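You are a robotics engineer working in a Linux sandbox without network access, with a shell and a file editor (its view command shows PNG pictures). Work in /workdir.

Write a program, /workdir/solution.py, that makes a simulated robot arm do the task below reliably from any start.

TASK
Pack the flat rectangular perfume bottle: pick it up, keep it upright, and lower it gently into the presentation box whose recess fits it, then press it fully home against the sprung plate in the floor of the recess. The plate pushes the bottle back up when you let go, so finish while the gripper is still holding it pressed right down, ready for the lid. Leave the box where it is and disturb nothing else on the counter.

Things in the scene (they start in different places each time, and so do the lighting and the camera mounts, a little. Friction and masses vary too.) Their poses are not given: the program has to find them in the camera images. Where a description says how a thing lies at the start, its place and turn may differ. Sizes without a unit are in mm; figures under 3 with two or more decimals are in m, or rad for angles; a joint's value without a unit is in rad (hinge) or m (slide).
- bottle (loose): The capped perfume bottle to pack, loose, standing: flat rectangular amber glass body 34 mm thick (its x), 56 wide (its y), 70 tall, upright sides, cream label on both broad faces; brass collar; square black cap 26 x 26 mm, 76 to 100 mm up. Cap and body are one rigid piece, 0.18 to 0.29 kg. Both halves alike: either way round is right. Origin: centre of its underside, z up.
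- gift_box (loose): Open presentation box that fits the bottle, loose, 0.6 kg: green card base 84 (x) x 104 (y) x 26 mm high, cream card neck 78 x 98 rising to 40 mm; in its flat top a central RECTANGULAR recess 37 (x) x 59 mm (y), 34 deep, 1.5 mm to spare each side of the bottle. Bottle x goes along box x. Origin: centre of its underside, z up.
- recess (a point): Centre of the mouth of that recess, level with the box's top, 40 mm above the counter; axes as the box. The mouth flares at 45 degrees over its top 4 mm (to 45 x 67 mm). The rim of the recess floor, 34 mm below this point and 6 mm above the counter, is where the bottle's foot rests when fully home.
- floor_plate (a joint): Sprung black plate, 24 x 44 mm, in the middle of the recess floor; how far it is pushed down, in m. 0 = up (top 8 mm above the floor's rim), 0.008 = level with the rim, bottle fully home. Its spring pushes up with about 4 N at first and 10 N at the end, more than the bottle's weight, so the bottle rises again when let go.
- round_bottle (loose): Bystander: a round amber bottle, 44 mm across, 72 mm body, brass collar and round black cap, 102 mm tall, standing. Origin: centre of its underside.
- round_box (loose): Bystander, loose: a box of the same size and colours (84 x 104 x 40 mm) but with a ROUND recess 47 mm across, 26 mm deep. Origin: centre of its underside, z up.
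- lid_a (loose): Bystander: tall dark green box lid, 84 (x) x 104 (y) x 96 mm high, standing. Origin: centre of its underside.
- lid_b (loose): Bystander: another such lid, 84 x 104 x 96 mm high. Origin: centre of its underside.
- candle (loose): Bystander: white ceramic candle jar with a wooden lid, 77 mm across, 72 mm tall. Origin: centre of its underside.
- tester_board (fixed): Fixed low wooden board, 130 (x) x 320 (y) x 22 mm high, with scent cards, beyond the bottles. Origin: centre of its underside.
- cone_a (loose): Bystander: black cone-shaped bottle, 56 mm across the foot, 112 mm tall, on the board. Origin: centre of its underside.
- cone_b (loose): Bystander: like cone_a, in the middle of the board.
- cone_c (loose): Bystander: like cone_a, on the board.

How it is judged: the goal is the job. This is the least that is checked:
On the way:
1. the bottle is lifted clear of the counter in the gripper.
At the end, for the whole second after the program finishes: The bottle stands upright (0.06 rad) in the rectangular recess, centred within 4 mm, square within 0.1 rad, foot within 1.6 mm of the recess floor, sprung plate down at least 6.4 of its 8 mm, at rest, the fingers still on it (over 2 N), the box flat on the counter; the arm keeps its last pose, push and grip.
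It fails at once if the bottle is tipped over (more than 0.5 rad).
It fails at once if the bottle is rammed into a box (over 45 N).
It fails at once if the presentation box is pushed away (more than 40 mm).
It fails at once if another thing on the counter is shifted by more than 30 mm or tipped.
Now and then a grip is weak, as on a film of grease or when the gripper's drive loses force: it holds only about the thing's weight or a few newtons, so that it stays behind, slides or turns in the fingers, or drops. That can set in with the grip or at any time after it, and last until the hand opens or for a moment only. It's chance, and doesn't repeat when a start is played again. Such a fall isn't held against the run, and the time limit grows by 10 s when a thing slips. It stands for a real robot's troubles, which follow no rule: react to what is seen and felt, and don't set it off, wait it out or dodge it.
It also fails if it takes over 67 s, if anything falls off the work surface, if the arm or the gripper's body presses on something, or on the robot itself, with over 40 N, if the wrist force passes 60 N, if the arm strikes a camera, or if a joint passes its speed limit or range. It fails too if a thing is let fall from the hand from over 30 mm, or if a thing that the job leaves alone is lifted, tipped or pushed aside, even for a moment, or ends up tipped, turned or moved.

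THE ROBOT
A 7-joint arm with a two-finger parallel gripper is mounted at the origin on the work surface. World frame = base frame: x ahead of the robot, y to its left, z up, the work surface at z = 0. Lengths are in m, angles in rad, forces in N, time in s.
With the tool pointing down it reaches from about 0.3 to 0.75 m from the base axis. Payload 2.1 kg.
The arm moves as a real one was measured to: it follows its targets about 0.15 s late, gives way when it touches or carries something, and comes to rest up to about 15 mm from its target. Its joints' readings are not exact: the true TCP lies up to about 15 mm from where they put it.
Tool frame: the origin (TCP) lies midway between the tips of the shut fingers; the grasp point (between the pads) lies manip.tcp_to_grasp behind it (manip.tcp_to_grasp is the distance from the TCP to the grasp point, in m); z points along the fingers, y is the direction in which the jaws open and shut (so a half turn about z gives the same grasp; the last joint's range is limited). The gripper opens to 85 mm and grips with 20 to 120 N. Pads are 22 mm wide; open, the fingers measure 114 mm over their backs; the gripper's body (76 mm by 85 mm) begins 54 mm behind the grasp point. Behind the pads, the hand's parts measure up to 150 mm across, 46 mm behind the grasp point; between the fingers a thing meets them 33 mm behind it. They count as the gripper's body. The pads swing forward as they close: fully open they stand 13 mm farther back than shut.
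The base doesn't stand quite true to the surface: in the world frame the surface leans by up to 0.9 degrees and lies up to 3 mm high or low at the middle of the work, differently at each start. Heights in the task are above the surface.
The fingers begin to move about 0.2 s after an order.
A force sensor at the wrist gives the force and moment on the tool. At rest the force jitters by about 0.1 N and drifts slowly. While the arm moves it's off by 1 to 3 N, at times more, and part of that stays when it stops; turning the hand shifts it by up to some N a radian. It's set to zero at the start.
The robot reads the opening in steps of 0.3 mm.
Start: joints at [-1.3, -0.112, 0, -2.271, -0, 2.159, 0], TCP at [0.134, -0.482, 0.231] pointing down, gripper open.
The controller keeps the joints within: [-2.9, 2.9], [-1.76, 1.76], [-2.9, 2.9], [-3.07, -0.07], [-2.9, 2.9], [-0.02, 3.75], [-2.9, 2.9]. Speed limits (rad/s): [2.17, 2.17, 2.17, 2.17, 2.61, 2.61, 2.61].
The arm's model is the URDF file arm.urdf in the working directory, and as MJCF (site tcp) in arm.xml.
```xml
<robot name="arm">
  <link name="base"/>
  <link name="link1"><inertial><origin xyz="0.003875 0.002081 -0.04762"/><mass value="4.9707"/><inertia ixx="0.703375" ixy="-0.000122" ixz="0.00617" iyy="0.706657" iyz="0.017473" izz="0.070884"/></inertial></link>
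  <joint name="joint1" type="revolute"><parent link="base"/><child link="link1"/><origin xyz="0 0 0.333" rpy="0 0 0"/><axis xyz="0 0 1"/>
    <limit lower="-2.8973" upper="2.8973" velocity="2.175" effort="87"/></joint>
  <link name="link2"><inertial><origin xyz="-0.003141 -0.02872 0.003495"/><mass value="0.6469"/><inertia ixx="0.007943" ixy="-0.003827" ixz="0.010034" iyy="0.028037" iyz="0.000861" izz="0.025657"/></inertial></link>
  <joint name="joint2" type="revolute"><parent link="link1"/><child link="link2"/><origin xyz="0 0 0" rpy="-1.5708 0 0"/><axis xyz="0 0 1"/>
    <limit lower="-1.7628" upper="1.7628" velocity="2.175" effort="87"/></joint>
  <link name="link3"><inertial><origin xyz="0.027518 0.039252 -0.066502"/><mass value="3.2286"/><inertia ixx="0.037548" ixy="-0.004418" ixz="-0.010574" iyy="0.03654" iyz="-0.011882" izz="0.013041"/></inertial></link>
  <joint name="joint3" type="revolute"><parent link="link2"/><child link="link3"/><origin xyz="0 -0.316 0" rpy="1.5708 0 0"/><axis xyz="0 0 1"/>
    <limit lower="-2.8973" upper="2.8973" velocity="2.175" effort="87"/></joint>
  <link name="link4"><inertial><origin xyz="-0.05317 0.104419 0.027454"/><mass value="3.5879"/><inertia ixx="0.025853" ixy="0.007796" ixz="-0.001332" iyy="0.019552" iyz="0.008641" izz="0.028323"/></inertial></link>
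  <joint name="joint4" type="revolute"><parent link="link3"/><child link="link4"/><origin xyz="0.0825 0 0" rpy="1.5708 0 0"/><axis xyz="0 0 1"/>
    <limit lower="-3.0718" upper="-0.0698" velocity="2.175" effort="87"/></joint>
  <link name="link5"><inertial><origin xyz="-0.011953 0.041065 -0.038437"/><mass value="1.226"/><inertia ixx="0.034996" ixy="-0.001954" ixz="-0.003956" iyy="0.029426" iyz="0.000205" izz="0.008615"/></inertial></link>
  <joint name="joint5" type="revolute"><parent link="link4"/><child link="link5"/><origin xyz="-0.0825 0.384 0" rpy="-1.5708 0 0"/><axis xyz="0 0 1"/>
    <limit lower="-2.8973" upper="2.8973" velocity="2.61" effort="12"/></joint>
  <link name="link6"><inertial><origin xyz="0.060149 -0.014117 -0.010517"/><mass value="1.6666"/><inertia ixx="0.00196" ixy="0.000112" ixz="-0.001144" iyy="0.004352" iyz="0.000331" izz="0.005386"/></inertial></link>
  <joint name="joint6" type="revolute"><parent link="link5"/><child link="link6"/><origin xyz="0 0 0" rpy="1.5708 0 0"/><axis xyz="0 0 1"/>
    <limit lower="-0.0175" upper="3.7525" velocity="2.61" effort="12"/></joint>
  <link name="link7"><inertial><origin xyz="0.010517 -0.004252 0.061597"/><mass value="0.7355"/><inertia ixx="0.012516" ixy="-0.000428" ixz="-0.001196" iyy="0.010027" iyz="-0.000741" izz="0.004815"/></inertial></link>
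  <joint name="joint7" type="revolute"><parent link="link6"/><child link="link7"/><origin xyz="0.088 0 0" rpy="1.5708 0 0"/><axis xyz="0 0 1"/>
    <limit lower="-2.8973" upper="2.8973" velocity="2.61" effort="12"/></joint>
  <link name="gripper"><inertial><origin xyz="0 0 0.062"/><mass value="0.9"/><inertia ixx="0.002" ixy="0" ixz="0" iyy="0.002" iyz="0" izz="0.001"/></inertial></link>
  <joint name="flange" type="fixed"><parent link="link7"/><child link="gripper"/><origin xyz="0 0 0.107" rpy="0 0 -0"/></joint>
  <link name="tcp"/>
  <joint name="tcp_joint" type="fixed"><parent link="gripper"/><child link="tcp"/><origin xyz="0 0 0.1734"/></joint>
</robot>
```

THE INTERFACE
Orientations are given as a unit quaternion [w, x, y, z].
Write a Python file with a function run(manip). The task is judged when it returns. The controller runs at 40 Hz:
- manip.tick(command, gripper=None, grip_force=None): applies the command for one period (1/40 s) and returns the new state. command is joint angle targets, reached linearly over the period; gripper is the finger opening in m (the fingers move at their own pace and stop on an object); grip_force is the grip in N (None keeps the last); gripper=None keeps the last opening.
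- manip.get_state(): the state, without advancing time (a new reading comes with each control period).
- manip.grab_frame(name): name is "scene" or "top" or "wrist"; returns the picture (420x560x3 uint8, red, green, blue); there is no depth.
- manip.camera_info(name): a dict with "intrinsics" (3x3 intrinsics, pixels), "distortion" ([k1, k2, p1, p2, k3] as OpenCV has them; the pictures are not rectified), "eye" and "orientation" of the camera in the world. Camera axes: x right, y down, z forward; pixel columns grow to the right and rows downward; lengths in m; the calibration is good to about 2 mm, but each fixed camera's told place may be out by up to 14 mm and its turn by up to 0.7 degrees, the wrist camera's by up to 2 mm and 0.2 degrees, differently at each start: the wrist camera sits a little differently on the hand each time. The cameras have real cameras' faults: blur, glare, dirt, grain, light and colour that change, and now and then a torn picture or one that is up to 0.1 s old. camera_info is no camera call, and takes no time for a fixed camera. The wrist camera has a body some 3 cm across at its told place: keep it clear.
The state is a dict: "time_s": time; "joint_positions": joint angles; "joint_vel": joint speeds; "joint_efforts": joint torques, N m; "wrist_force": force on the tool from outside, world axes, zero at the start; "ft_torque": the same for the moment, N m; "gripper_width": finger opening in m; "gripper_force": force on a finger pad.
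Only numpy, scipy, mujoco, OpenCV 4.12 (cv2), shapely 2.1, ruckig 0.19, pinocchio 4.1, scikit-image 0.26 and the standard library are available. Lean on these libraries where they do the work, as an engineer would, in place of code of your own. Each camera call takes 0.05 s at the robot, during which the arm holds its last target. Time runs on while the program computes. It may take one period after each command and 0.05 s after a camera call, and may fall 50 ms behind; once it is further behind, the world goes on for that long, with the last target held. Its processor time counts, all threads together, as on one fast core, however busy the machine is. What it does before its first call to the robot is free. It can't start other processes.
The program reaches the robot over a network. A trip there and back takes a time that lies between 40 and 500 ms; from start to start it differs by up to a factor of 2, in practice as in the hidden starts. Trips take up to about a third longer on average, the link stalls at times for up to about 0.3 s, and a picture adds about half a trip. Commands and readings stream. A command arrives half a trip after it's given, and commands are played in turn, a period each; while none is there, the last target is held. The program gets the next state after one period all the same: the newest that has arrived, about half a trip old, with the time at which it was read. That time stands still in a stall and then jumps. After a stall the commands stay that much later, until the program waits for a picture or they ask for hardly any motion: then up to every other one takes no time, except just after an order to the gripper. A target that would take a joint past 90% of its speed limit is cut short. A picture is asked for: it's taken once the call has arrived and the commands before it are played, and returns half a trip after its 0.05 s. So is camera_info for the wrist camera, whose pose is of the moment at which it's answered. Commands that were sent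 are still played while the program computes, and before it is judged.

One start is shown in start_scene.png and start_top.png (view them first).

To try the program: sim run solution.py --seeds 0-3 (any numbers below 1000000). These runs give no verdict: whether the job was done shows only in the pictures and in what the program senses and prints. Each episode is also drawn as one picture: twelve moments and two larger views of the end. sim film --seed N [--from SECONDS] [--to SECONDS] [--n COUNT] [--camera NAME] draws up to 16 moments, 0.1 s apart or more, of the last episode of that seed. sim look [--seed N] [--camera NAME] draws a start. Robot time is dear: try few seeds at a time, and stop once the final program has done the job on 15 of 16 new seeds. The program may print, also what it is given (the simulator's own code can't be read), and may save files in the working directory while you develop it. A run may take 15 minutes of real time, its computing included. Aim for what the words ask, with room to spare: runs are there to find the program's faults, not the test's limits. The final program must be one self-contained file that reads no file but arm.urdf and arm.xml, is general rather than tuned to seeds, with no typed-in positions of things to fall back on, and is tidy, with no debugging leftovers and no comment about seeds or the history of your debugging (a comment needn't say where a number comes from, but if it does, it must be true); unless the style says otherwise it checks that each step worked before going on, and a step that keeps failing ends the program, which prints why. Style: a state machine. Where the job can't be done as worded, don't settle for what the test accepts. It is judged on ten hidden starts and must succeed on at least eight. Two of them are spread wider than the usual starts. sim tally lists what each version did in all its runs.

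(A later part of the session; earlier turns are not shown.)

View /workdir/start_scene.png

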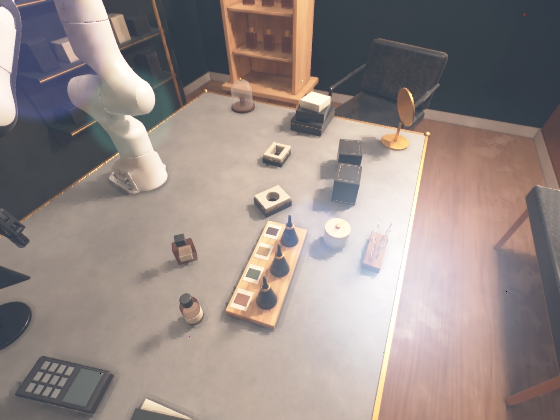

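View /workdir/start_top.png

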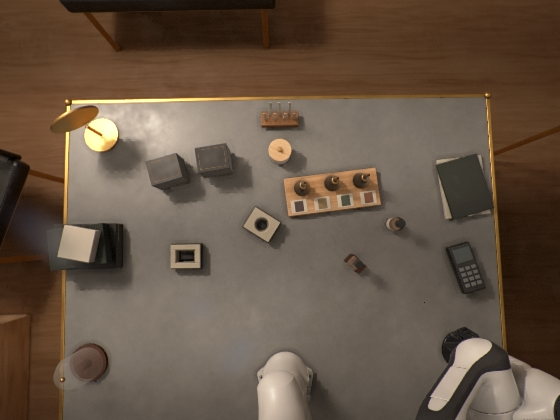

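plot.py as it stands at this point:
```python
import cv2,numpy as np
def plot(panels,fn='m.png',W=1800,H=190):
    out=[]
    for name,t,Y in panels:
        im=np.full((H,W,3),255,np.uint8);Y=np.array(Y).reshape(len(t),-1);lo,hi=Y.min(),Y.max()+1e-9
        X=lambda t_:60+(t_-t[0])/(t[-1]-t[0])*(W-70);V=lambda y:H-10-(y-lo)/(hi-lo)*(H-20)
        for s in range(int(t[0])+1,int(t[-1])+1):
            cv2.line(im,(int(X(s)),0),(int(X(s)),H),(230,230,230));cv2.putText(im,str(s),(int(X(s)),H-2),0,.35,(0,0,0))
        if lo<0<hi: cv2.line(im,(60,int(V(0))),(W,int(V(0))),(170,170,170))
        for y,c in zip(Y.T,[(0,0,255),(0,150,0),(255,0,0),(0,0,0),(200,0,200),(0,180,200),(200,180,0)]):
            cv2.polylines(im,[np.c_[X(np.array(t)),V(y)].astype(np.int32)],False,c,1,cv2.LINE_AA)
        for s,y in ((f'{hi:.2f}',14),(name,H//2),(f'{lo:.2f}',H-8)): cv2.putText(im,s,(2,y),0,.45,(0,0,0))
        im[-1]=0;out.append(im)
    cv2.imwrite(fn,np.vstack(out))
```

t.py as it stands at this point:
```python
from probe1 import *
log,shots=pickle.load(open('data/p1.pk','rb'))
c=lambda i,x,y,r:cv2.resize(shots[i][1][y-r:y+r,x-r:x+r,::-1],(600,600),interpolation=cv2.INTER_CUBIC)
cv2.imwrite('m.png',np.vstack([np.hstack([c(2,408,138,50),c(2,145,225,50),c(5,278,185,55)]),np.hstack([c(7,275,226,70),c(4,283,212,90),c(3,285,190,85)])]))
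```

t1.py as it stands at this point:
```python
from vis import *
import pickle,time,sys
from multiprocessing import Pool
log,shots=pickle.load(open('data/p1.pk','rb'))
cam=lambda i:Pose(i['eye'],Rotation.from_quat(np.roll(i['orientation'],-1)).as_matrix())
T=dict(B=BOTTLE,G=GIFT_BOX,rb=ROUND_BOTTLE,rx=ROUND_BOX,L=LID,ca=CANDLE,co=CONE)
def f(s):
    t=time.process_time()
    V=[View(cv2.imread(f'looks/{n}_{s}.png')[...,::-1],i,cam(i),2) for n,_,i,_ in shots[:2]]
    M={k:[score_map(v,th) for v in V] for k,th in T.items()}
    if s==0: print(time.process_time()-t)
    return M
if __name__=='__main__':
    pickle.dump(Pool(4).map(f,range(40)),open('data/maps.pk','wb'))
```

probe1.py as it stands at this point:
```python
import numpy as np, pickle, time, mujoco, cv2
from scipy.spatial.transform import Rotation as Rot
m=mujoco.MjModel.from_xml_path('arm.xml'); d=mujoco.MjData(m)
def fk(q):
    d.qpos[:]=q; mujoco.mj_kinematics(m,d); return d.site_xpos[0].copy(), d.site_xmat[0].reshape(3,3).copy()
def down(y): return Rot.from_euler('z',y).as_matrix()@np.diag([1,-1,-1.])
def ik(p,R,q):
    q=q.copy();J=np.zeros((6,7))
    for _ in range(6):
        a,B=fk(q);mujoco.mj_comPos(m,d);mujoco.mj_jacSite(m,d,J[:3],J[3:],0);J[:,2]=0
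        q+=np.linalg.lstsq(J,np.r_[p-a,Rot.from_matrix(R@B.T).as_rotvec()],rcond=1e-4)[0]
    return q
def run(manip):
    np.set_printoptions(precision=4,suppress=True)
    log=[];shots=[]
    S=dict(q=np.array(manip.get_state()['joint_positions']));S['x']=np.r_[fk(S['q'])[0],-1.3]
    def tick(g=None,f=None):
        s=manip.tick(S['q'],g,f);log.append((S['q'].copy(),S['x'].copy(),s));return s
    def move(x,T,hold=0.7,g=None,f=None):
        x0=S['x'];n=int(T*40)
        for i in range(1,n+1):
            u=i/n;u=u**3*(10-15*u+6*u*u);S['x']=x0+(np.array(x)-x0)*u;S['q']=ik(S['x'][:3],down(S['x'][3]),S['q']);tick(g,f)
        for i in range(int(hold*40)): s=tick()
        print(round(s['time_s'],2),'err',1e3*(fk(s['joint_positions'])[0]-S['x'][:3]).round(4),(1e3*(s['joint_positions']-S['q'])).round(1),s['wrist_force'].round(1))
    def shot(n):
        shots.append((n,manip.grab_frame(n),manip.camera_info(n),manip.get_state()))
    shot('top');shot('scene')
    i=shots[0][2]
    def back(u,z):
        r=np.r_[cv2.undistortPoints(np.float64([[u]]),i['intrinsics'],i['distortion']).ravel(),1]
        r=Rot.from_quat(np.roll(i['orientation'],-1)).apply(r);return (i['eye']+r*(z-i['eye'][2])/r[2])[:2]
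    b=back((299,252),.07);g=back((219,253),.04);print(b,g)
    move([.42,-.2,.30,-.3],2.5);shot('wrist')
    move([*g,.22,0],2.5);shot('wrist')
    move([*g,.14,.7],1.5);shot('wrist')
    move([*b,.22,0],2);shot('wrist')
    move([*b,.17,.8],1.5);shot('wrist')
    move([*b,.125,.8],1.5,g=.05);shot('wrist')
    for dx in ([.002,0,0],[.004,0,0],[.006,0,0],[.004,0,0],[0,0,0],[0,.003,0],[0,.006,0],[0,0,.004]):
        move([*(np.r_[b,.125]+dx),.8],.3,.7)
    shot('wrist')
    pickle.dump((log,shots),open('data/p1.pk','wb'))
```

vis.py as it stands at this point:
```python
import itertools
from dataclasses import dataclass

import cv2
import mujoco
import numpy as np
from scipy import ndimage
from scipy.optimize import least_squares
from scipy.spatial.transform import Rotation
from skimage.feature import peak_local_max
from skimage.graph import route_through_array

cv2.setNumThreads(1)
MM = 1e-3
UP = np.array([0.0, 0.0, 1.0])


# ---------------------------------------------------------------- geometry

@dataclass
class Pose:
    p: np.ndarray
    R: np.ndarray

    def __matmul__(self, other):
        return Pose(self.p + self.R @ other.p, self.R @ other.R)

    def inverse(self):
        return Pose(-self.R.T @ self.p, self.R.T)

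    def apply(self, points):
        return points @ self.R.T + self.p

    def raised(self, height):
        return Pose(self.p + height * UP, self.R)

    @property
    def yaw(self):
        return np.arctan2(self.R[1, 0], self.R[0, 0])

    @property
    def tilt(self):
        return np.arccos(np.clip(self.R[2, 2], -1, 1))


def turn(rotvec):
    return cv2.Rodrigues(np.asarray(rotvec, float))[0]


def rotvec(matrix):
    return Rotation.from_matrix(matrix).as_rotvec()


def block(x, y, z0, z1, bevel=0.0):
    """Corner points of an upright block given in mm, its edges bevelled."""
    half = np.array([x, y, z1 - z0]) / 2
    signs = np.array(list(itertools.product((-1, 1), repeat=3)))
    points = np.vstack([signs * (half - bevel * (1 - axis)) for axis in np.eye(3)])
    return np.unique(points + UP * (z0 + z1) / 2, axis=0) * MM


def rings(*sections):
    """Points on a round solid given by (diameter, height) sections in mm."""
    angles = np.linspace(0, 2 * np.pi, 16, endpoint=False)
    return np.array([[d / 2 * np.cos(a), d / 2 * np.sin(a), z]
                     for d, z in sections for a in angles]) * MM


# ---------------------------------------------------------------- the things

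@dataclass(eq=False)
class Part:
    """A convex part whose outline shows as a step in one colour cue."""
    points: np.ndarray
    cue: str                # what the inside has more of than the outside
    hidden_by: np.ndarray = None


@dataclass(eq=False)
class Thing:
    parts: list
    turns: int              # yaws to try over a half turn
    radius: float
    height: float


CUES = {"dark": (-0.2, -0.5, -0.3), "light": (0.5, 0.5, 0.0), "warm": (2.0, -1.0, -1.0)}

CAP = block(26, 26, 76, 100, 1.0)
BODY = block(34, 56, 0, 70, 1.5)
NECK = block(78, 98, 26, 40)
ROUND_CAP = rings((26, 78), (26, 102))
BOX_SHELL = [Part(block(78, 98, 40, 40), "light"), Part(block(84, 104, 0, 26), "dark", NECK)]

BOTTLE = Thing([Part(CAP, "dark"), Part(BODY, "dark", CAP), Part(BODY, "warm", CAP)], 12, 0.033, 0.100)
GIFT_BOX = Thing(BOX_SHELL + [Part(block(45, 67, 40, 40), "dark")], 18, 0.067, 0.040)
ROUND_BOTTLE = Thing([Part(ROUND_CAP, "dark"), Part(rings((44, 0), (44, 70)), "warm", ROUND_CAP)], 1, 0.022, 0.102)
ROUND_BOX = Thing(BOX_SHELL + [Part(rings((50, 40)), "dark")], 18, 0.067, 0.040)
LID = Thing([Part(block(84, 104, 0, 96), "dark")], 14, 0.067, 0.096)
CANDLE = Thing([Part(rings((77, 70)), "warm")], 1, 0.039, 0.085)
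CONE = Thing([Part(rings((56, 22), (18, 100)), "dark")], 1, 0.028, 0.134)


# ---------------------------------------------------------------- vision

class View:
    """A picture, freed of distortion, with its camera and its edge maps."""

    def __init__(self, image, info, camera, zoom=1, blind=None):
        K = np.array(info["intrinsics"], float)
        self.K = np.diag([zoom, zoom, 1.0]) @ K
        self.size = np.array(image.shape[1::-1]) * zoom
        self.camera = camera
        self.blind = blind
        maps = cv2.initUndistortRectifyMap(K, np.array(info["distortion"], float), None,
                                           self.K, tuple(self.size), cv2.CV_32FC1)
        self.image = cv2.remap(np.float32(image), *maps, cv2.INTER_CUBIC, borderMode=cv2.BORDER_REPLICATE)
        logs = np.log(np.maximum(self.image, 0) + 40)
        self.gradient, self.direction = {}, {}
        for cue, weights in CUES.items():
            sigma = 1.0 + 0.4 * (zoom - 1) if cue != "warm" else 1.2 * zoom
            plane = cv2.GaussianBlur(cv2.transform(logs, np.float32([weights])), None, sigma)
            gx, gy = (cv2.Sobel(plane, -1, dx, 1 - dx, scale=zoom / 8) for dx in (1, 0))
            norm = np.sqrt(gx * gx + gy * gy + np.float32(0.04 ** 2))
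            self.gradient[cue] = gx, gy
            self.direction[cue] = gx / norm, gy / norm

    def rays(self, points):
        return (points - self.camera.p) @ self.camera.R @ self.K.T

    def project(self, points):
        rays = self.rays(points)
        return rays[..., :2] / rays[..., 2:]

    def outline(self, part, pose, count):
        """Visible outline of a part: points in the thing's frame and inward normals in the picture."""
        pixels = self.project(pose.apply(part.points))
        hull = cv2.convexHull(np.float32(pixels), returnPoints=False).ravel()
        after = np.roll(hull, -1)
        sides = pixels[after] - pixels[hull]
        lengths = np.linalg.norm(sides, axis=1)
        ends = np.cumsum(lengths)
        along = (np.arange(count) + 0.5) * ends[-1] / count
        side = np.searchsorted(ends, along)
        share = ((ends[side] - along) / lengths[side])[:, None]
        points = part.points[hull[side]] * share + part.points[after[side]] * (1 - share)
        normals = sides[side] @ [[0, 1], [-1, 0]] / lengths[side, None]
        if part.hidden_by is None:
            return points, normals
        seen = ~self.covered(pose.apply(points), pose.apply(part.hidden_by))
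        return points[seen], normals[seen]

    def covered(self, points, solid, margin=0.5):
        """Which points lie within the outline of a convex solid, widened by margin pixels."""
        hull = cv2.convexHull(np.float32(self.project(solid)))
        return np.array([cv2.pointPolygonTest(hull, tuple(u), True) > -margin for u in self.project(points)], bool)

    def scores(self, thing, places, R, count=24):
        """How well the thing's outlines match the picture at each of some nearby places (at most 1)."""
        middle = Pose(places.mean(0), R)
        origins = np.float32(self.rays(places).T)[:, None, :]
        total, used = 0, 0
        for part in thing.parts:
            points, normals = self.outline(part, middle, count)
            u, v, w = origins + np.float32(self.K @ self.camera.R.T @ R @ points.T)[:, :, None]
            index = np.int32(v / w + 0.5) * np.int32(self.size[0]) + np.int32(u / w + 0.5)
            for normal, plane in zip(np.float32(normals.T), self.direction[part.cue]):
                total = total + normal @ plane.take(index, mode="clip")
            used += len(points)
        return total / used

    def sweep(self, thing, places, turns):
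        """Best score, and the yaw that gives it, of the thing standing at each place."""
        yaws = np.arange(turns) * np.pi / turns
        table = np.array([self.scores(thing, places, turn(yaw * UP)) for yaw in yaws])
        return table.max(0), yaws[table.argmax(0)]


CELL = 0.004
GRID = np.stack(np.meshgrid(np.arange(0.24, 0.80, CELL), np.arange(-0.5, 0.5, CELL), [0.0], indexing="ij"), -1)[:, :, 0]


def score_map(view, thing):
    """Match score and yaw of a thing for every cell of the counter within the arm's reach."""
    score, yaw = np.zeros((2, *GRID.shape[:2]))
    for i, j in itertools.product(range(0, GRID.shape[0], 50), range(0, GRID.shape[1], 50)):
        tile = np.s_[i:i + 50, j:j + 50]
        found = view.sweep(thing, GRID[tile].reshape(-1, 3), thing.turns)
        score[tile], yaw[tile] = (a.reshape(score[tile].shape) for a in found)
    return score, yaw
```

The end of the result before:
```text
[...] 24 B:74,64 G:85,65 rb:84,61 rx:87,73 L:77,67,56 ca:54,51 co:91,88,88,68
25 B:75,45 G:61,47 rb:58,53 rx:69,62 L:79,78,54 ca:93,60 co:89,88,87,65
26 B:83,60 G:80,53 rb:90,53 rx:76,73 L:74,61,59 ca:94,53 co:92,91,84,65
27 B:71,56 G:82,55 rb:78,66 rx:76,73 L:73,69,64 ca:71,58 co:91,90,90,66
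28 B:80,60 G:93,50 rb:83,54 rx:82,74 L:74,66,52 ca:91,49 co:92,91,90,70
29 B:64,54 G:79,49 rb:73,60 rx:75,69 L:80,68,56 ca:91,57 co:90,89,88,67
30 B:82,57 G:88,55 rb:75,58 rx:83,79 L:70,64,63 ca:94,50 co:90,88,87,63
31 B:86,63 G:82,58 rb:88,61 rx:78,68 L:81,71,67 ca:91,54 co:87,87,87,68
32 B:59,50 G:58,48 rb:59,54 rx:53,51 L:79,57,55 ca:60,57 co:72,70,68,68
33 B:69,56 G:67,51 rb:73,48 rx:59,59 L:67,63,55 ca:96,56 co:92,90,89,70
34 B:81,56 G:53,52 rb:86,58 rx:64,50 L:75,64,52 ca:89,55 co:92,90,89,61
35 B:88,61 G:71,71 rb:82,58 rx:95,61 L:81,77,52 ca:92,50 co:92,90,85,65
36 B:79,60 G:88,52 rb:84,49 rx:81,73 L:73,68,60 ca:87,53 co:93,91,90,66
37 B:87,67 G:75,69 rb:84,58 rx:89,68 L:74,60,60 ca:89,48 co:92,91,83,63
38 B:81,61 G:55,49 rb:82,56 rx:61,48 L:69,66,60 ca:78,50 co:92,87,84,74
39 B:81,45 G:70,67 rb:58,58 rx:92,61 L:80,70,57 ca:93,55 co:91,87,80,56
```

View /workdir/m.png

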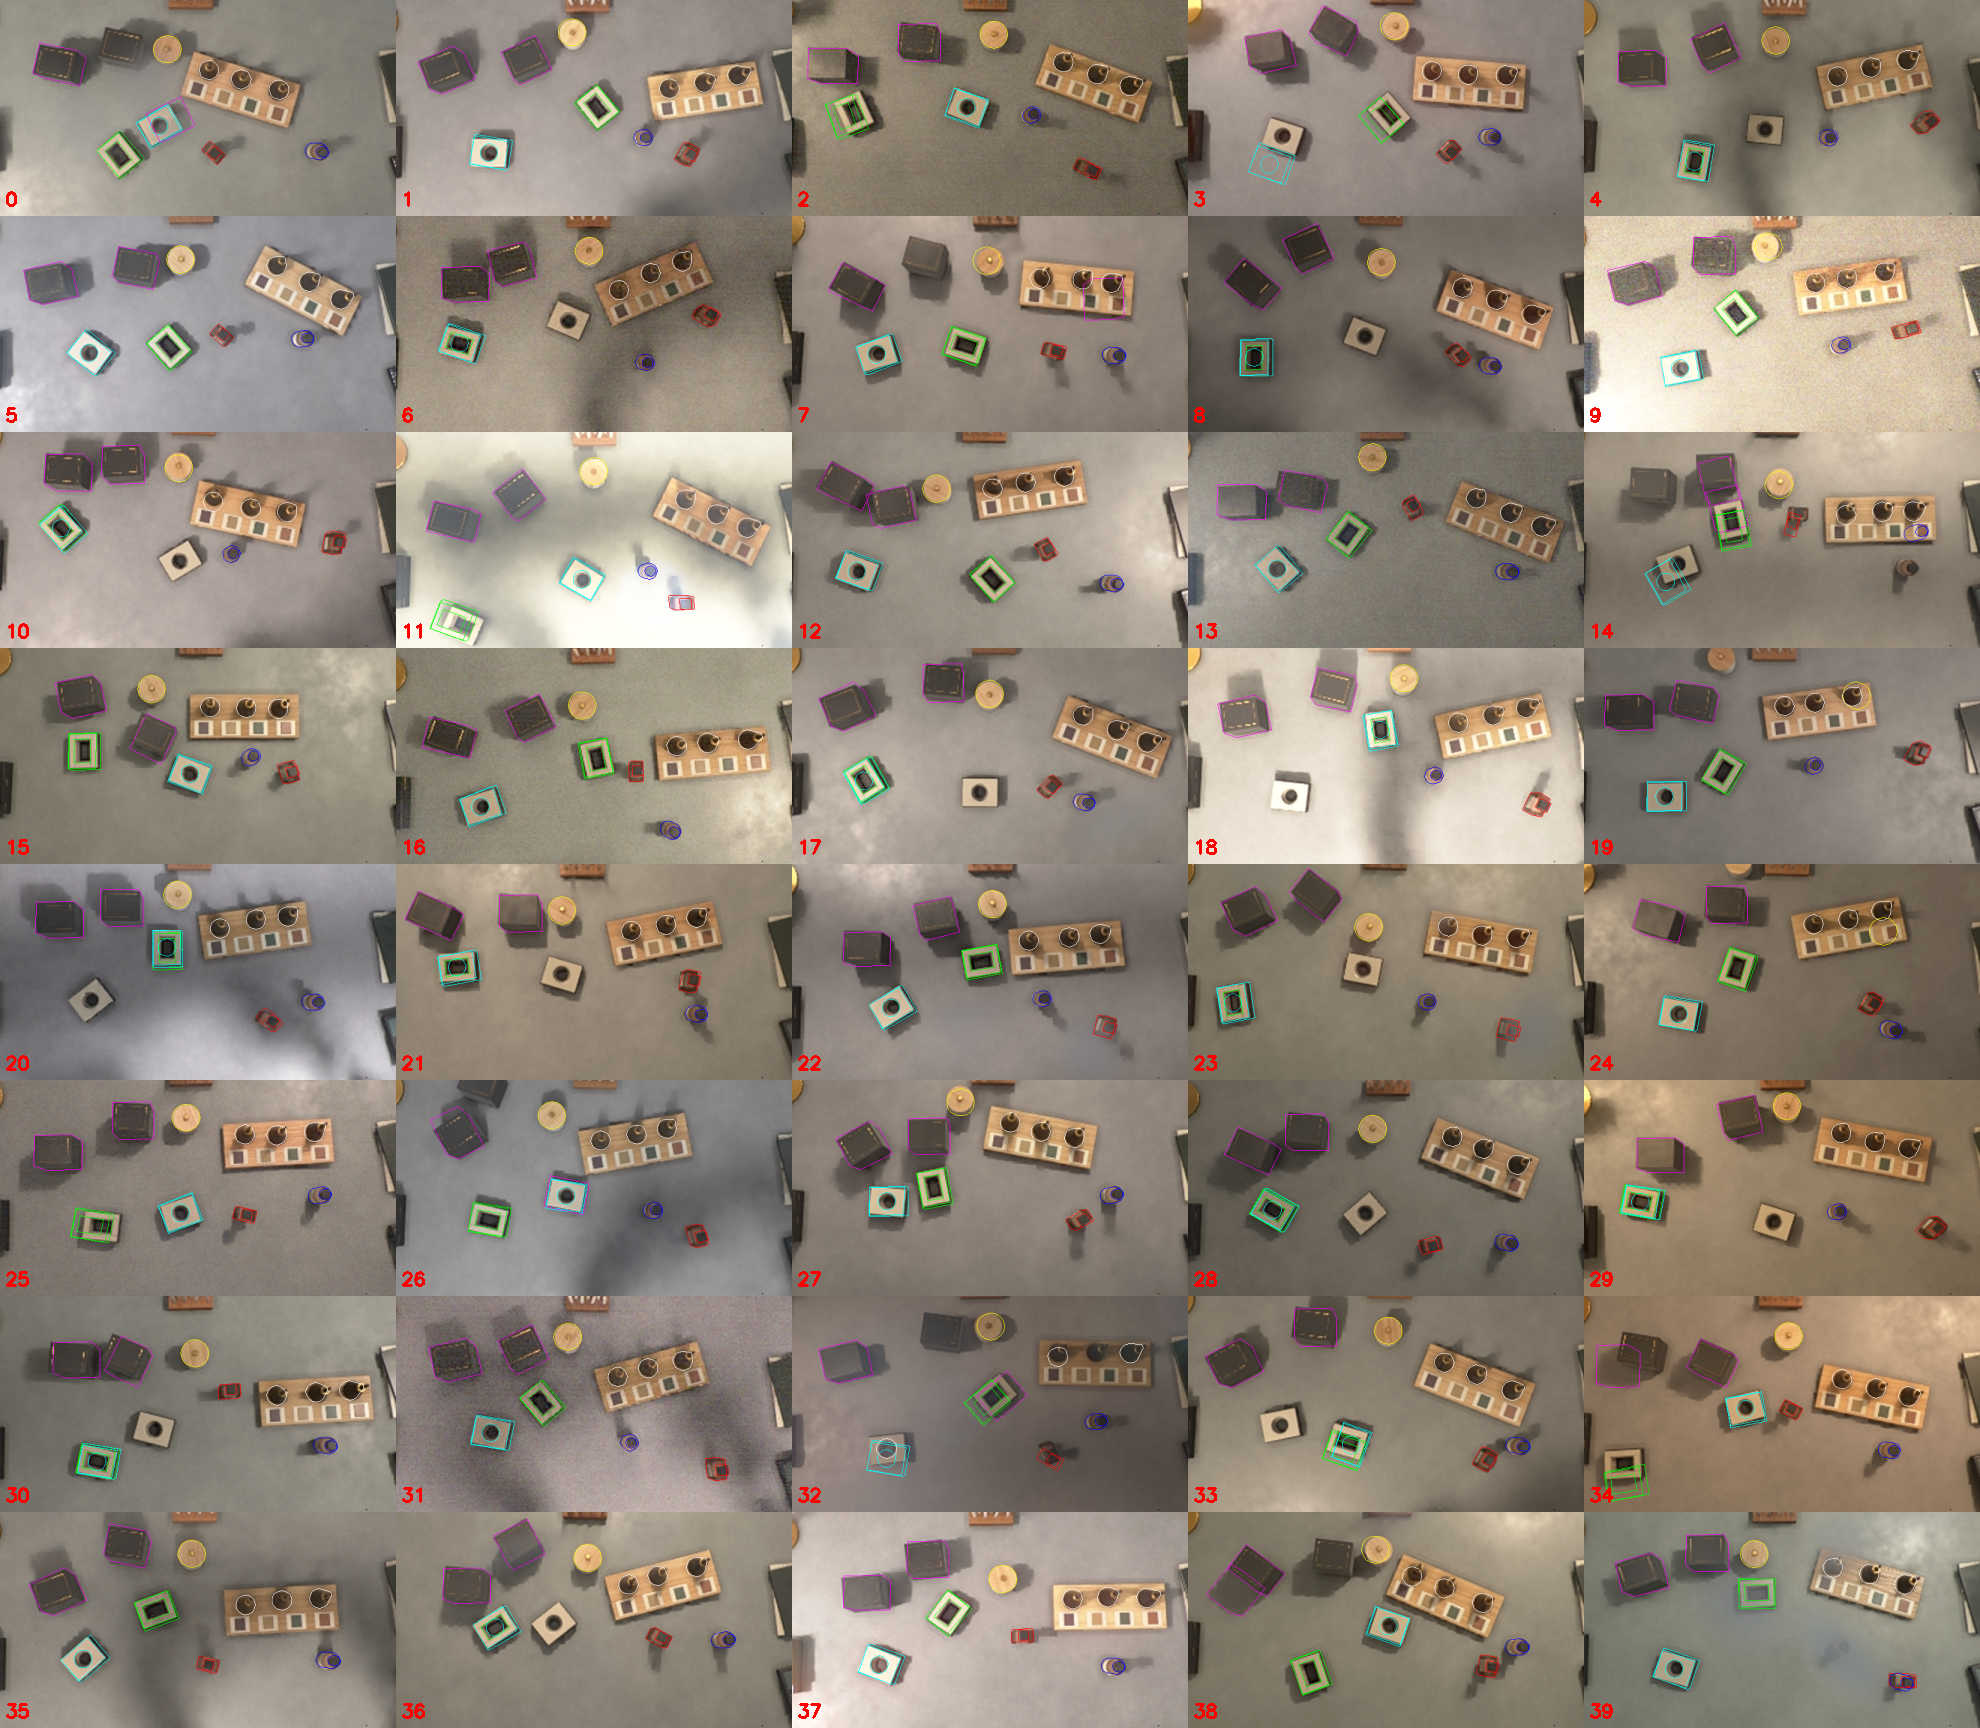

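```bash
cd /workdir; cat >> vis.py <<'E'


STOCK = {BOTTLE: 1, GIFT_BOX: 1, ROUND_BOTTLE: 1, ROUND_BOX: 1, LID: 2, CANDLE: 1, CONE: 3}


@dataclass(eq=False)
class Sighting:
    thing: Thing
    pose: Pose
    score: float


def find_candidates(top, scene):
    """Likely poses of every kind of thing, best first, from the two fixed cameras together."""
    maps = {thing: (*score_map(top, thing), score_map(scene, thing)[0]) for thing in STOCK}
    reach = 18
    agreement = 0
    for above, _, aslant in maps.values():
        a, b = (np.float32(np.maximum(s - 0.5, 0) ** 2) for s in (above, aslant))
        agreement = agreement + cv2.matchTemplate(np.pad(a, reach), b, cv2.TM_CCORR)
    offset = np.array(np.unravel_index(ndimage.gaussian_filter(agreement, 2).argmax(), agreement.shape)) - reach
    found = []
    for thing, (above, yaw, aslant) in maps.items():
        score = (above + ndimage.maximum_filter(ndimage.shift(aslant, offset, order=0), 11)) / 2
        for i, j in peak_local_max(score, min_distance=12, num_peaks=5, exclude_border=False):
            found.append(Sighting(thing, Pose(GRID[i, j], turn(yaw[i, j] * UP)), score[i, j]))
    return sorted(found, key=lambda sighting: -sighting.score)


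def settle_layout(candidates):
    """The best candidates that neither overlap nor outnumber the things on the counter."""
    layout = []
    for new in candidates:
        taken = any(np.linalg.norm((new.pose.p - old.pose.p)[:2]) < 0.6 * (new.thing.radius + old.thing.radius)
                    for old in layout)
        if not taken and sum(old.thing is new.thing for old in layout) < STOCK[new.thing]:
            layout.append(new)
    return layout
E
sed -i 's/np.arange(0.24, 0.80, CELL)/np.arange(0.25, 0.849, CELL)/' vis.py
cat > t1.py <<'E'
from vis import *
import pickle,time,sys
from multiprocessing import Pool
log,shots=pickle.load(open('data/p1.pk','rb'))
cam=lambda i:Pose(i['eye'],Rotation.from_quat(np.roll(i['orientation'],-1)).as_matrix())
col=dict(zip(STOCK,[(0,0,255),(0,255,0),(255,0,0),(255,255,0),(255,0,255),(0,255,255),(255,255,255)]))
def f(s):
    V=[View(cv2.imread(f'looks/{n}_{s}.png')[...,::-1],i,cam(i),2) for n,_,i,_ in shots[:2]]
    L=settle_layout(find_candidates(*V));v=V[0];im=v.image[...,::-1].clip(0,255).astype(np.uint8).copy()
    for l in L:
        for pt in l.thing.parts: cv2.polylines(im,[cv2.convexHull(np.int32(v.project(l.pose.apply(pt.points))))],True,col[l.thing])
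        cv2.putText(im,f'{l.score*100:.0f}',tuple(np.int32(v.project(l.pose.p))+20),0,.6,col[l.thing],2)
    im=cv2.resize(im[250:610,240:900],None,fx=.6,fy=.6,interpolation=cv2.INTER_AREA);cv2.putText(im,str(s),(5,205),0,.6,(0,0,255),2);return im
if __name__=='__main__':
    ims=Pool(4).map(f,range(40))
    cv2.imwrite('m.png',np.vstack([np.hstack(ims[i:i+5]) for i in range(0,40,5)]))
E
OMP_NUM_THREADS=1 python3 t1.py
python3 - <<'E'
s=open('probe1.py').read()
s=s[:s.index("    i=shots[0][2]")]+'''    move([.47,-.1,.2,0],2.5)
    rng=np.random.default_rng(0);q0=S['q'].copy()
    for k in range(21):
        S['q']=q0.copy();S['q'][k%7]+=[.005,.005,.006,.008,.02,.02,.02][k%7]*(1,-1,.5)[k//7]
        for _ in range(13): tick()
    for k in range(280):
        S['q']=q0+.07*np.sin(2*np.pi*k/40/np.array([3.5,2.8,2.33,3.5,2.8,3.5,2.33]))*np.array([1,.6,1,.8,1.5,1.5,1.5]);tick()
    for _ in range(20): tick()
    shot('wrist')
    pickle.dump((log,shots),open('data/p2.pk','wb'))
'''
open('probe2.py','w').write(s)
E
sim run probe2.py --seeds 1
cat > t.py <<'E'
from probe1 import *
from plot import plot
np.set_printoptions(precision=2,suppress=True,linewidth=150)
log,shots=pickle.load(open('data/p2.pk','rb'))
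qc=np.array([l[0] for l in log]);g=lambda k:np.array([l[2][k] for l in log])
t,q,v,tau=g('time_s'),g('joint_positions'),g('joint_vel'),g('joint_efforts')
G=[];Js=[]
for a in q:
    d.qpos[:]=a;d.qvel[:]=0;mujoco.mj_forward(m,d);G.append(d.qfrc_bias.copy());J=np.zeros((6,7));mujoco.mj_jacSite(m,d,J[:3],J[3:],0);Js.append(J)
tau=tau-G
plot([(f'j{i+1}',t,np.c_[(qc-q)[:,i].clip(-.05,.05)*40,tau[:,i].clip(-2,2),(v[:,i]*20).clip(-2,2)]) for i in range(7)]+[('F',t,g('wrist_force'))])
I=127+13*np.arange(22);E=(qc-q)[I];T=(tau[I]+tau[I+1]+tau[I+2]+tau[I+3])/4
X=np.linalg.lstsq(np.c_[E,np.ones(22)],T,rcond=None)[0];print(X.T);J=Js[200];print(J[:3].T@J[:3]*400);print(J[3:].T@J[3:]*15)
E
python3 t.py; cp m.png m2.png; OMP_NUM_THREADS=1 python3 t1.py
```

View /workdir/m.png

View /workdir/m2.png

```text
seed 1: ran (19.84 s)
  peaks (forces smoothed over 0.04 s; joint_speed as a share of its limit): {'wrist_N': 2.06, 'joint_speed': 0.42}
  printed:
    3.69 err [-4.8  0.8 -2.1] [-17.3  -6.4  17.6 -11.4   0.   -1.7  17.2] [ 0.2  1.  -0. ]
seed 1 drawn, picture: /workdir/pics/film_3_1.png
1 run
[[124.21  13.62 117.66   4.    -2.38  -6.28 -13.28   0.32]
 [-39.29 102.64 -70.75 -84.25   1.52 -28.84   3.13  -0.31]
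 [ 84.39  27.78 168.85   2.13  -5.28  -7.93 -13.99   0.39]
 [ 81.94 -22.41 111.61 127.16  -6.89  45.82  -2.11   0.77]
 [  6.05  -1.31   8.27   3.03  44.8    0.21   8.67   0.02]
 [ 21.74  -1.24  30.61  35.26  -1.38  45.57  -0.05   0.18]
 [ -3.15  -4.63  -2.38   3.2    8.56   0.9   22.32  -0.1 ]]
[[  92.18    0.25   88.24    0.06   31.43   -0.12   -0.  ]
 [   0.25   99.33    0.36 -108.55    0.05  -31.76   -0.  ]
 [  88.24    0.36   84.46   -0.08   30.08   -0.15   -0.  ]
 [   0.06 -108.55   -0.08  160.44    0.1    66.64    0.  ]
 [  31.43    0.05   30.08    0.1    10.71   -0.     -0.  ]
 [  -0.12  -31.76   -0.15   66.64   -0.     34.55    0.  ]
 [  -0.     -0.     -0.      0.     -0.      0.      0.  ]]
[[ 15.    -0.    14.88   0.02  -9.42  -0.01 -15.  ]
 [ -0.    15.    -0.   -15.     0.1  -15.     0.01]
 [ 14.88  -0.    15.    -0.   -10.81  -0.02 -14.88]
 [  0.02 -15.    -0.    15.    -0.    15.    -0.03]
 [ -9.42   0.1  -10.81  -0.    15.    -0.     9.39]
 [ -0.01 -15.    -0.02  15.    -0.    15.    -0.  ]
 [-15.     0.01 -14.88  -0.03   9.39  -0.    15.  ]]
```

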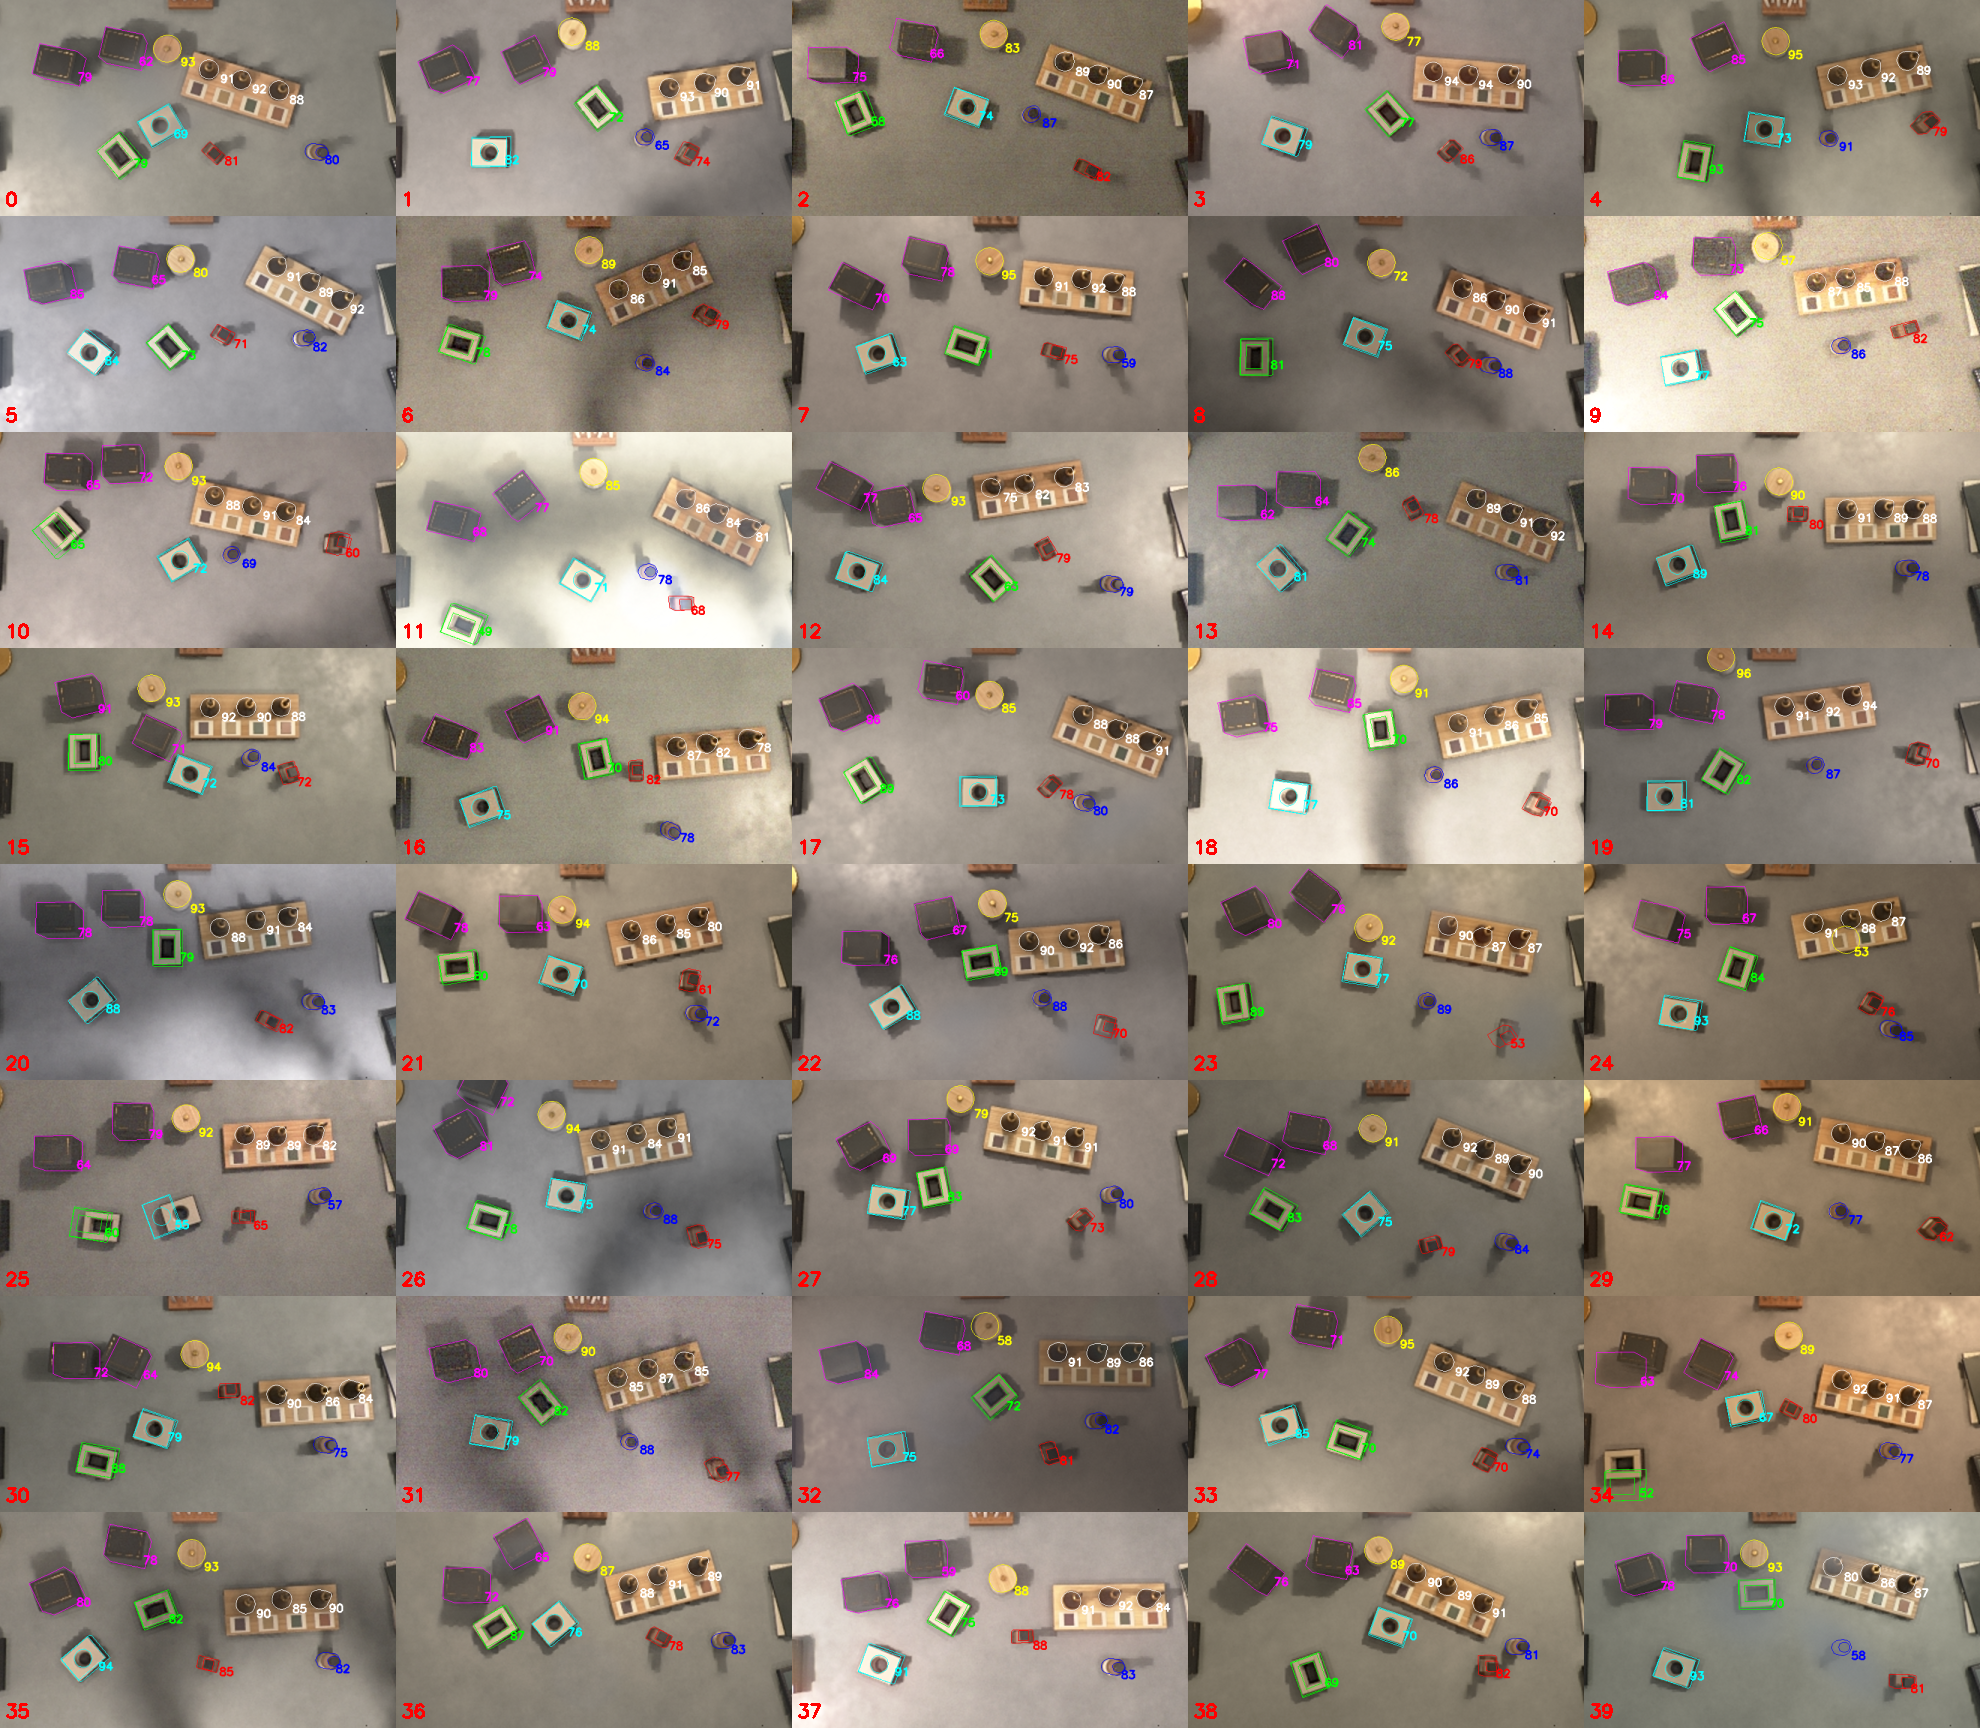

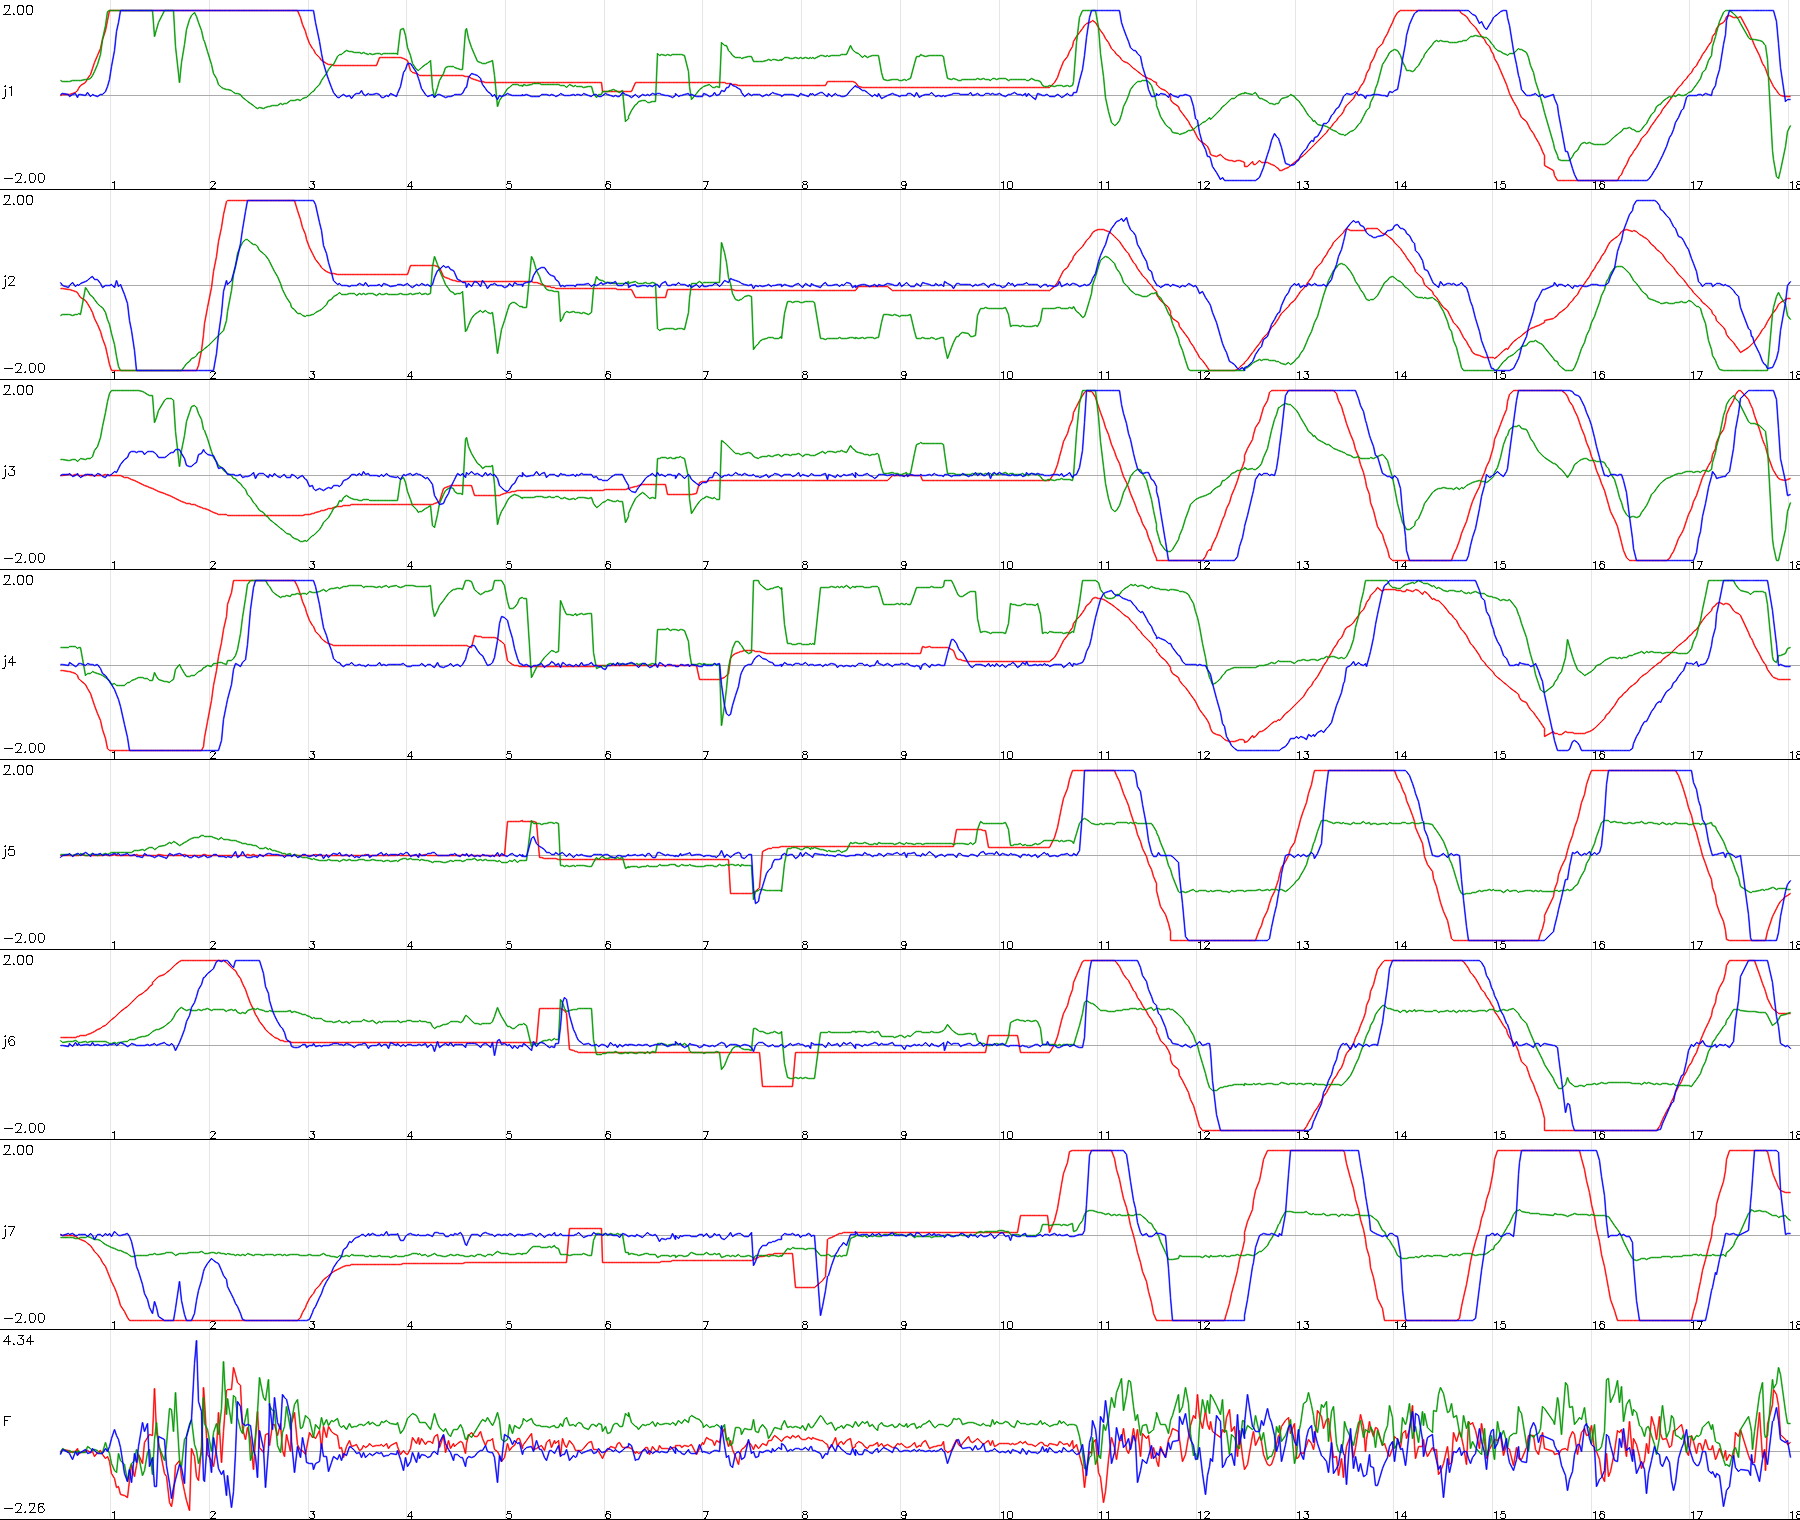

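```bash
cd /workdir; cat >> t.py <<'E'
print('---')
I=127+13*np.arange(22);E=qc[I]-q[I+6];T=(tau[I+5]+tau[I+6]+tau[I+7])/3
X=np.linalg.lstsq(np.c_[E,np.ones(22)],T,rcond=None)[0];print(X.T)
A=np.vstack([np.c_[np.diag(e),J[:3].T@J[:3]@e,J[3:].T@J[3:]@e,np.eye(7)] for e in E]);x=np.linalg.lstsq(A,T.ravel(),rcond=None)[0];print(x,(A@x-T.ravel()).std())
for off in (.1,.15,.1734,.2,.28):
  Jp=J[:3]+np.cross(J[3:].T,[0,0,off]).T
  A=np.vstack([np.c_[np.diag(e),Jp.T@Jp@e,J[3:].T@J[3:]@e,np.eye(7)] for e in E]);x=np.linalg.lstsq(A,T.ravel(),rcond=None)[0];print(off,x,(A@x-T.ravel()).std())
for j in range(7):
  k=np.arange(len(t))>420;a,b=np.median(tau[k&(v[:,j]>.02),j]),np.median(tau[k&(v[:,j]<-.02),j]);print(j,round((a-b)/2,2),round((a+b)/2,2))
E
python3 t.py | sed -n '/---/,$p'
```

```text
---
[[ 215.74   -1.25  177.54    0.39    0.89   -1.6   -14.07    0.08]
 [ -22.29  181.19  -29.51 -139.46   -2.23  -41.14    1.95    0.15]
 [ 176.12    1.23  228.46   -0.14   -0.48   -1.38  -14.47    0.1 ]
 [  30.98 -129.97   35.39  218.78    1.31   64.58   -1.89    0.15]
 [   0.12   -1.18   -0.14    1.88   49.61    0.13    9.01    0.  ]
 [   5.85  -33.29    6.49   59.4     0.2    53.12   -0.25    0.02]
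 [ -13.66   -2.77  -13.1     2.04    9.17    0.58   24.11   -0.08]]
[ 22.5   68.44  77.06  52.37  22.19   7.3    7.09 352.7   17.27   0.14   0.03   0.22   0.24   0.01  -0.07  -0.07] 0.12719666937091975
0.1 [ 29.9   48.02  63.12  33.59  28.31  15.56   7.78 557.75  16.61   0.1    0.18   0.13   0.12   0.01  -0.06  -0.07] 0.07236597451655025
0.15 [ 34.48  32.77  54.77  28.95  32.48  22.28   9.04 666.99  15.4    0.09   0.25   0.1    0.06   0.01  -0.03  -0.07] 0.03869030590726781
0.1734 [ 36.37  25.35  51.41  29.77  34.4   25.77   9.88 705.69  14.61   0.1    0.27   0.1    0.04   0.01  -0.01  -0.07] 0.03385332612616089
0.2 [ 37.98  17.68  48.65  33.73  36.27  29.61  10.96 731.02  13.58   0.12   0.27   0.11   0.03   0.     0.02  -0.07] 0.04777026876109626
0.28 [ 37.53   7.06  50.17  61.96  38.13  36.74  13.95 658.82  10.75   0.2    0.15   0.2    0.08  -0.01   0.12  -0.07] 0.12181374106943973
0 0.83 0.27
1 0.94 -1.06
2 0.43 0.09
3 0.85 0.94
4 0.79 -0.05
5 0.87 -0.05
6 0.49 -0.01
```

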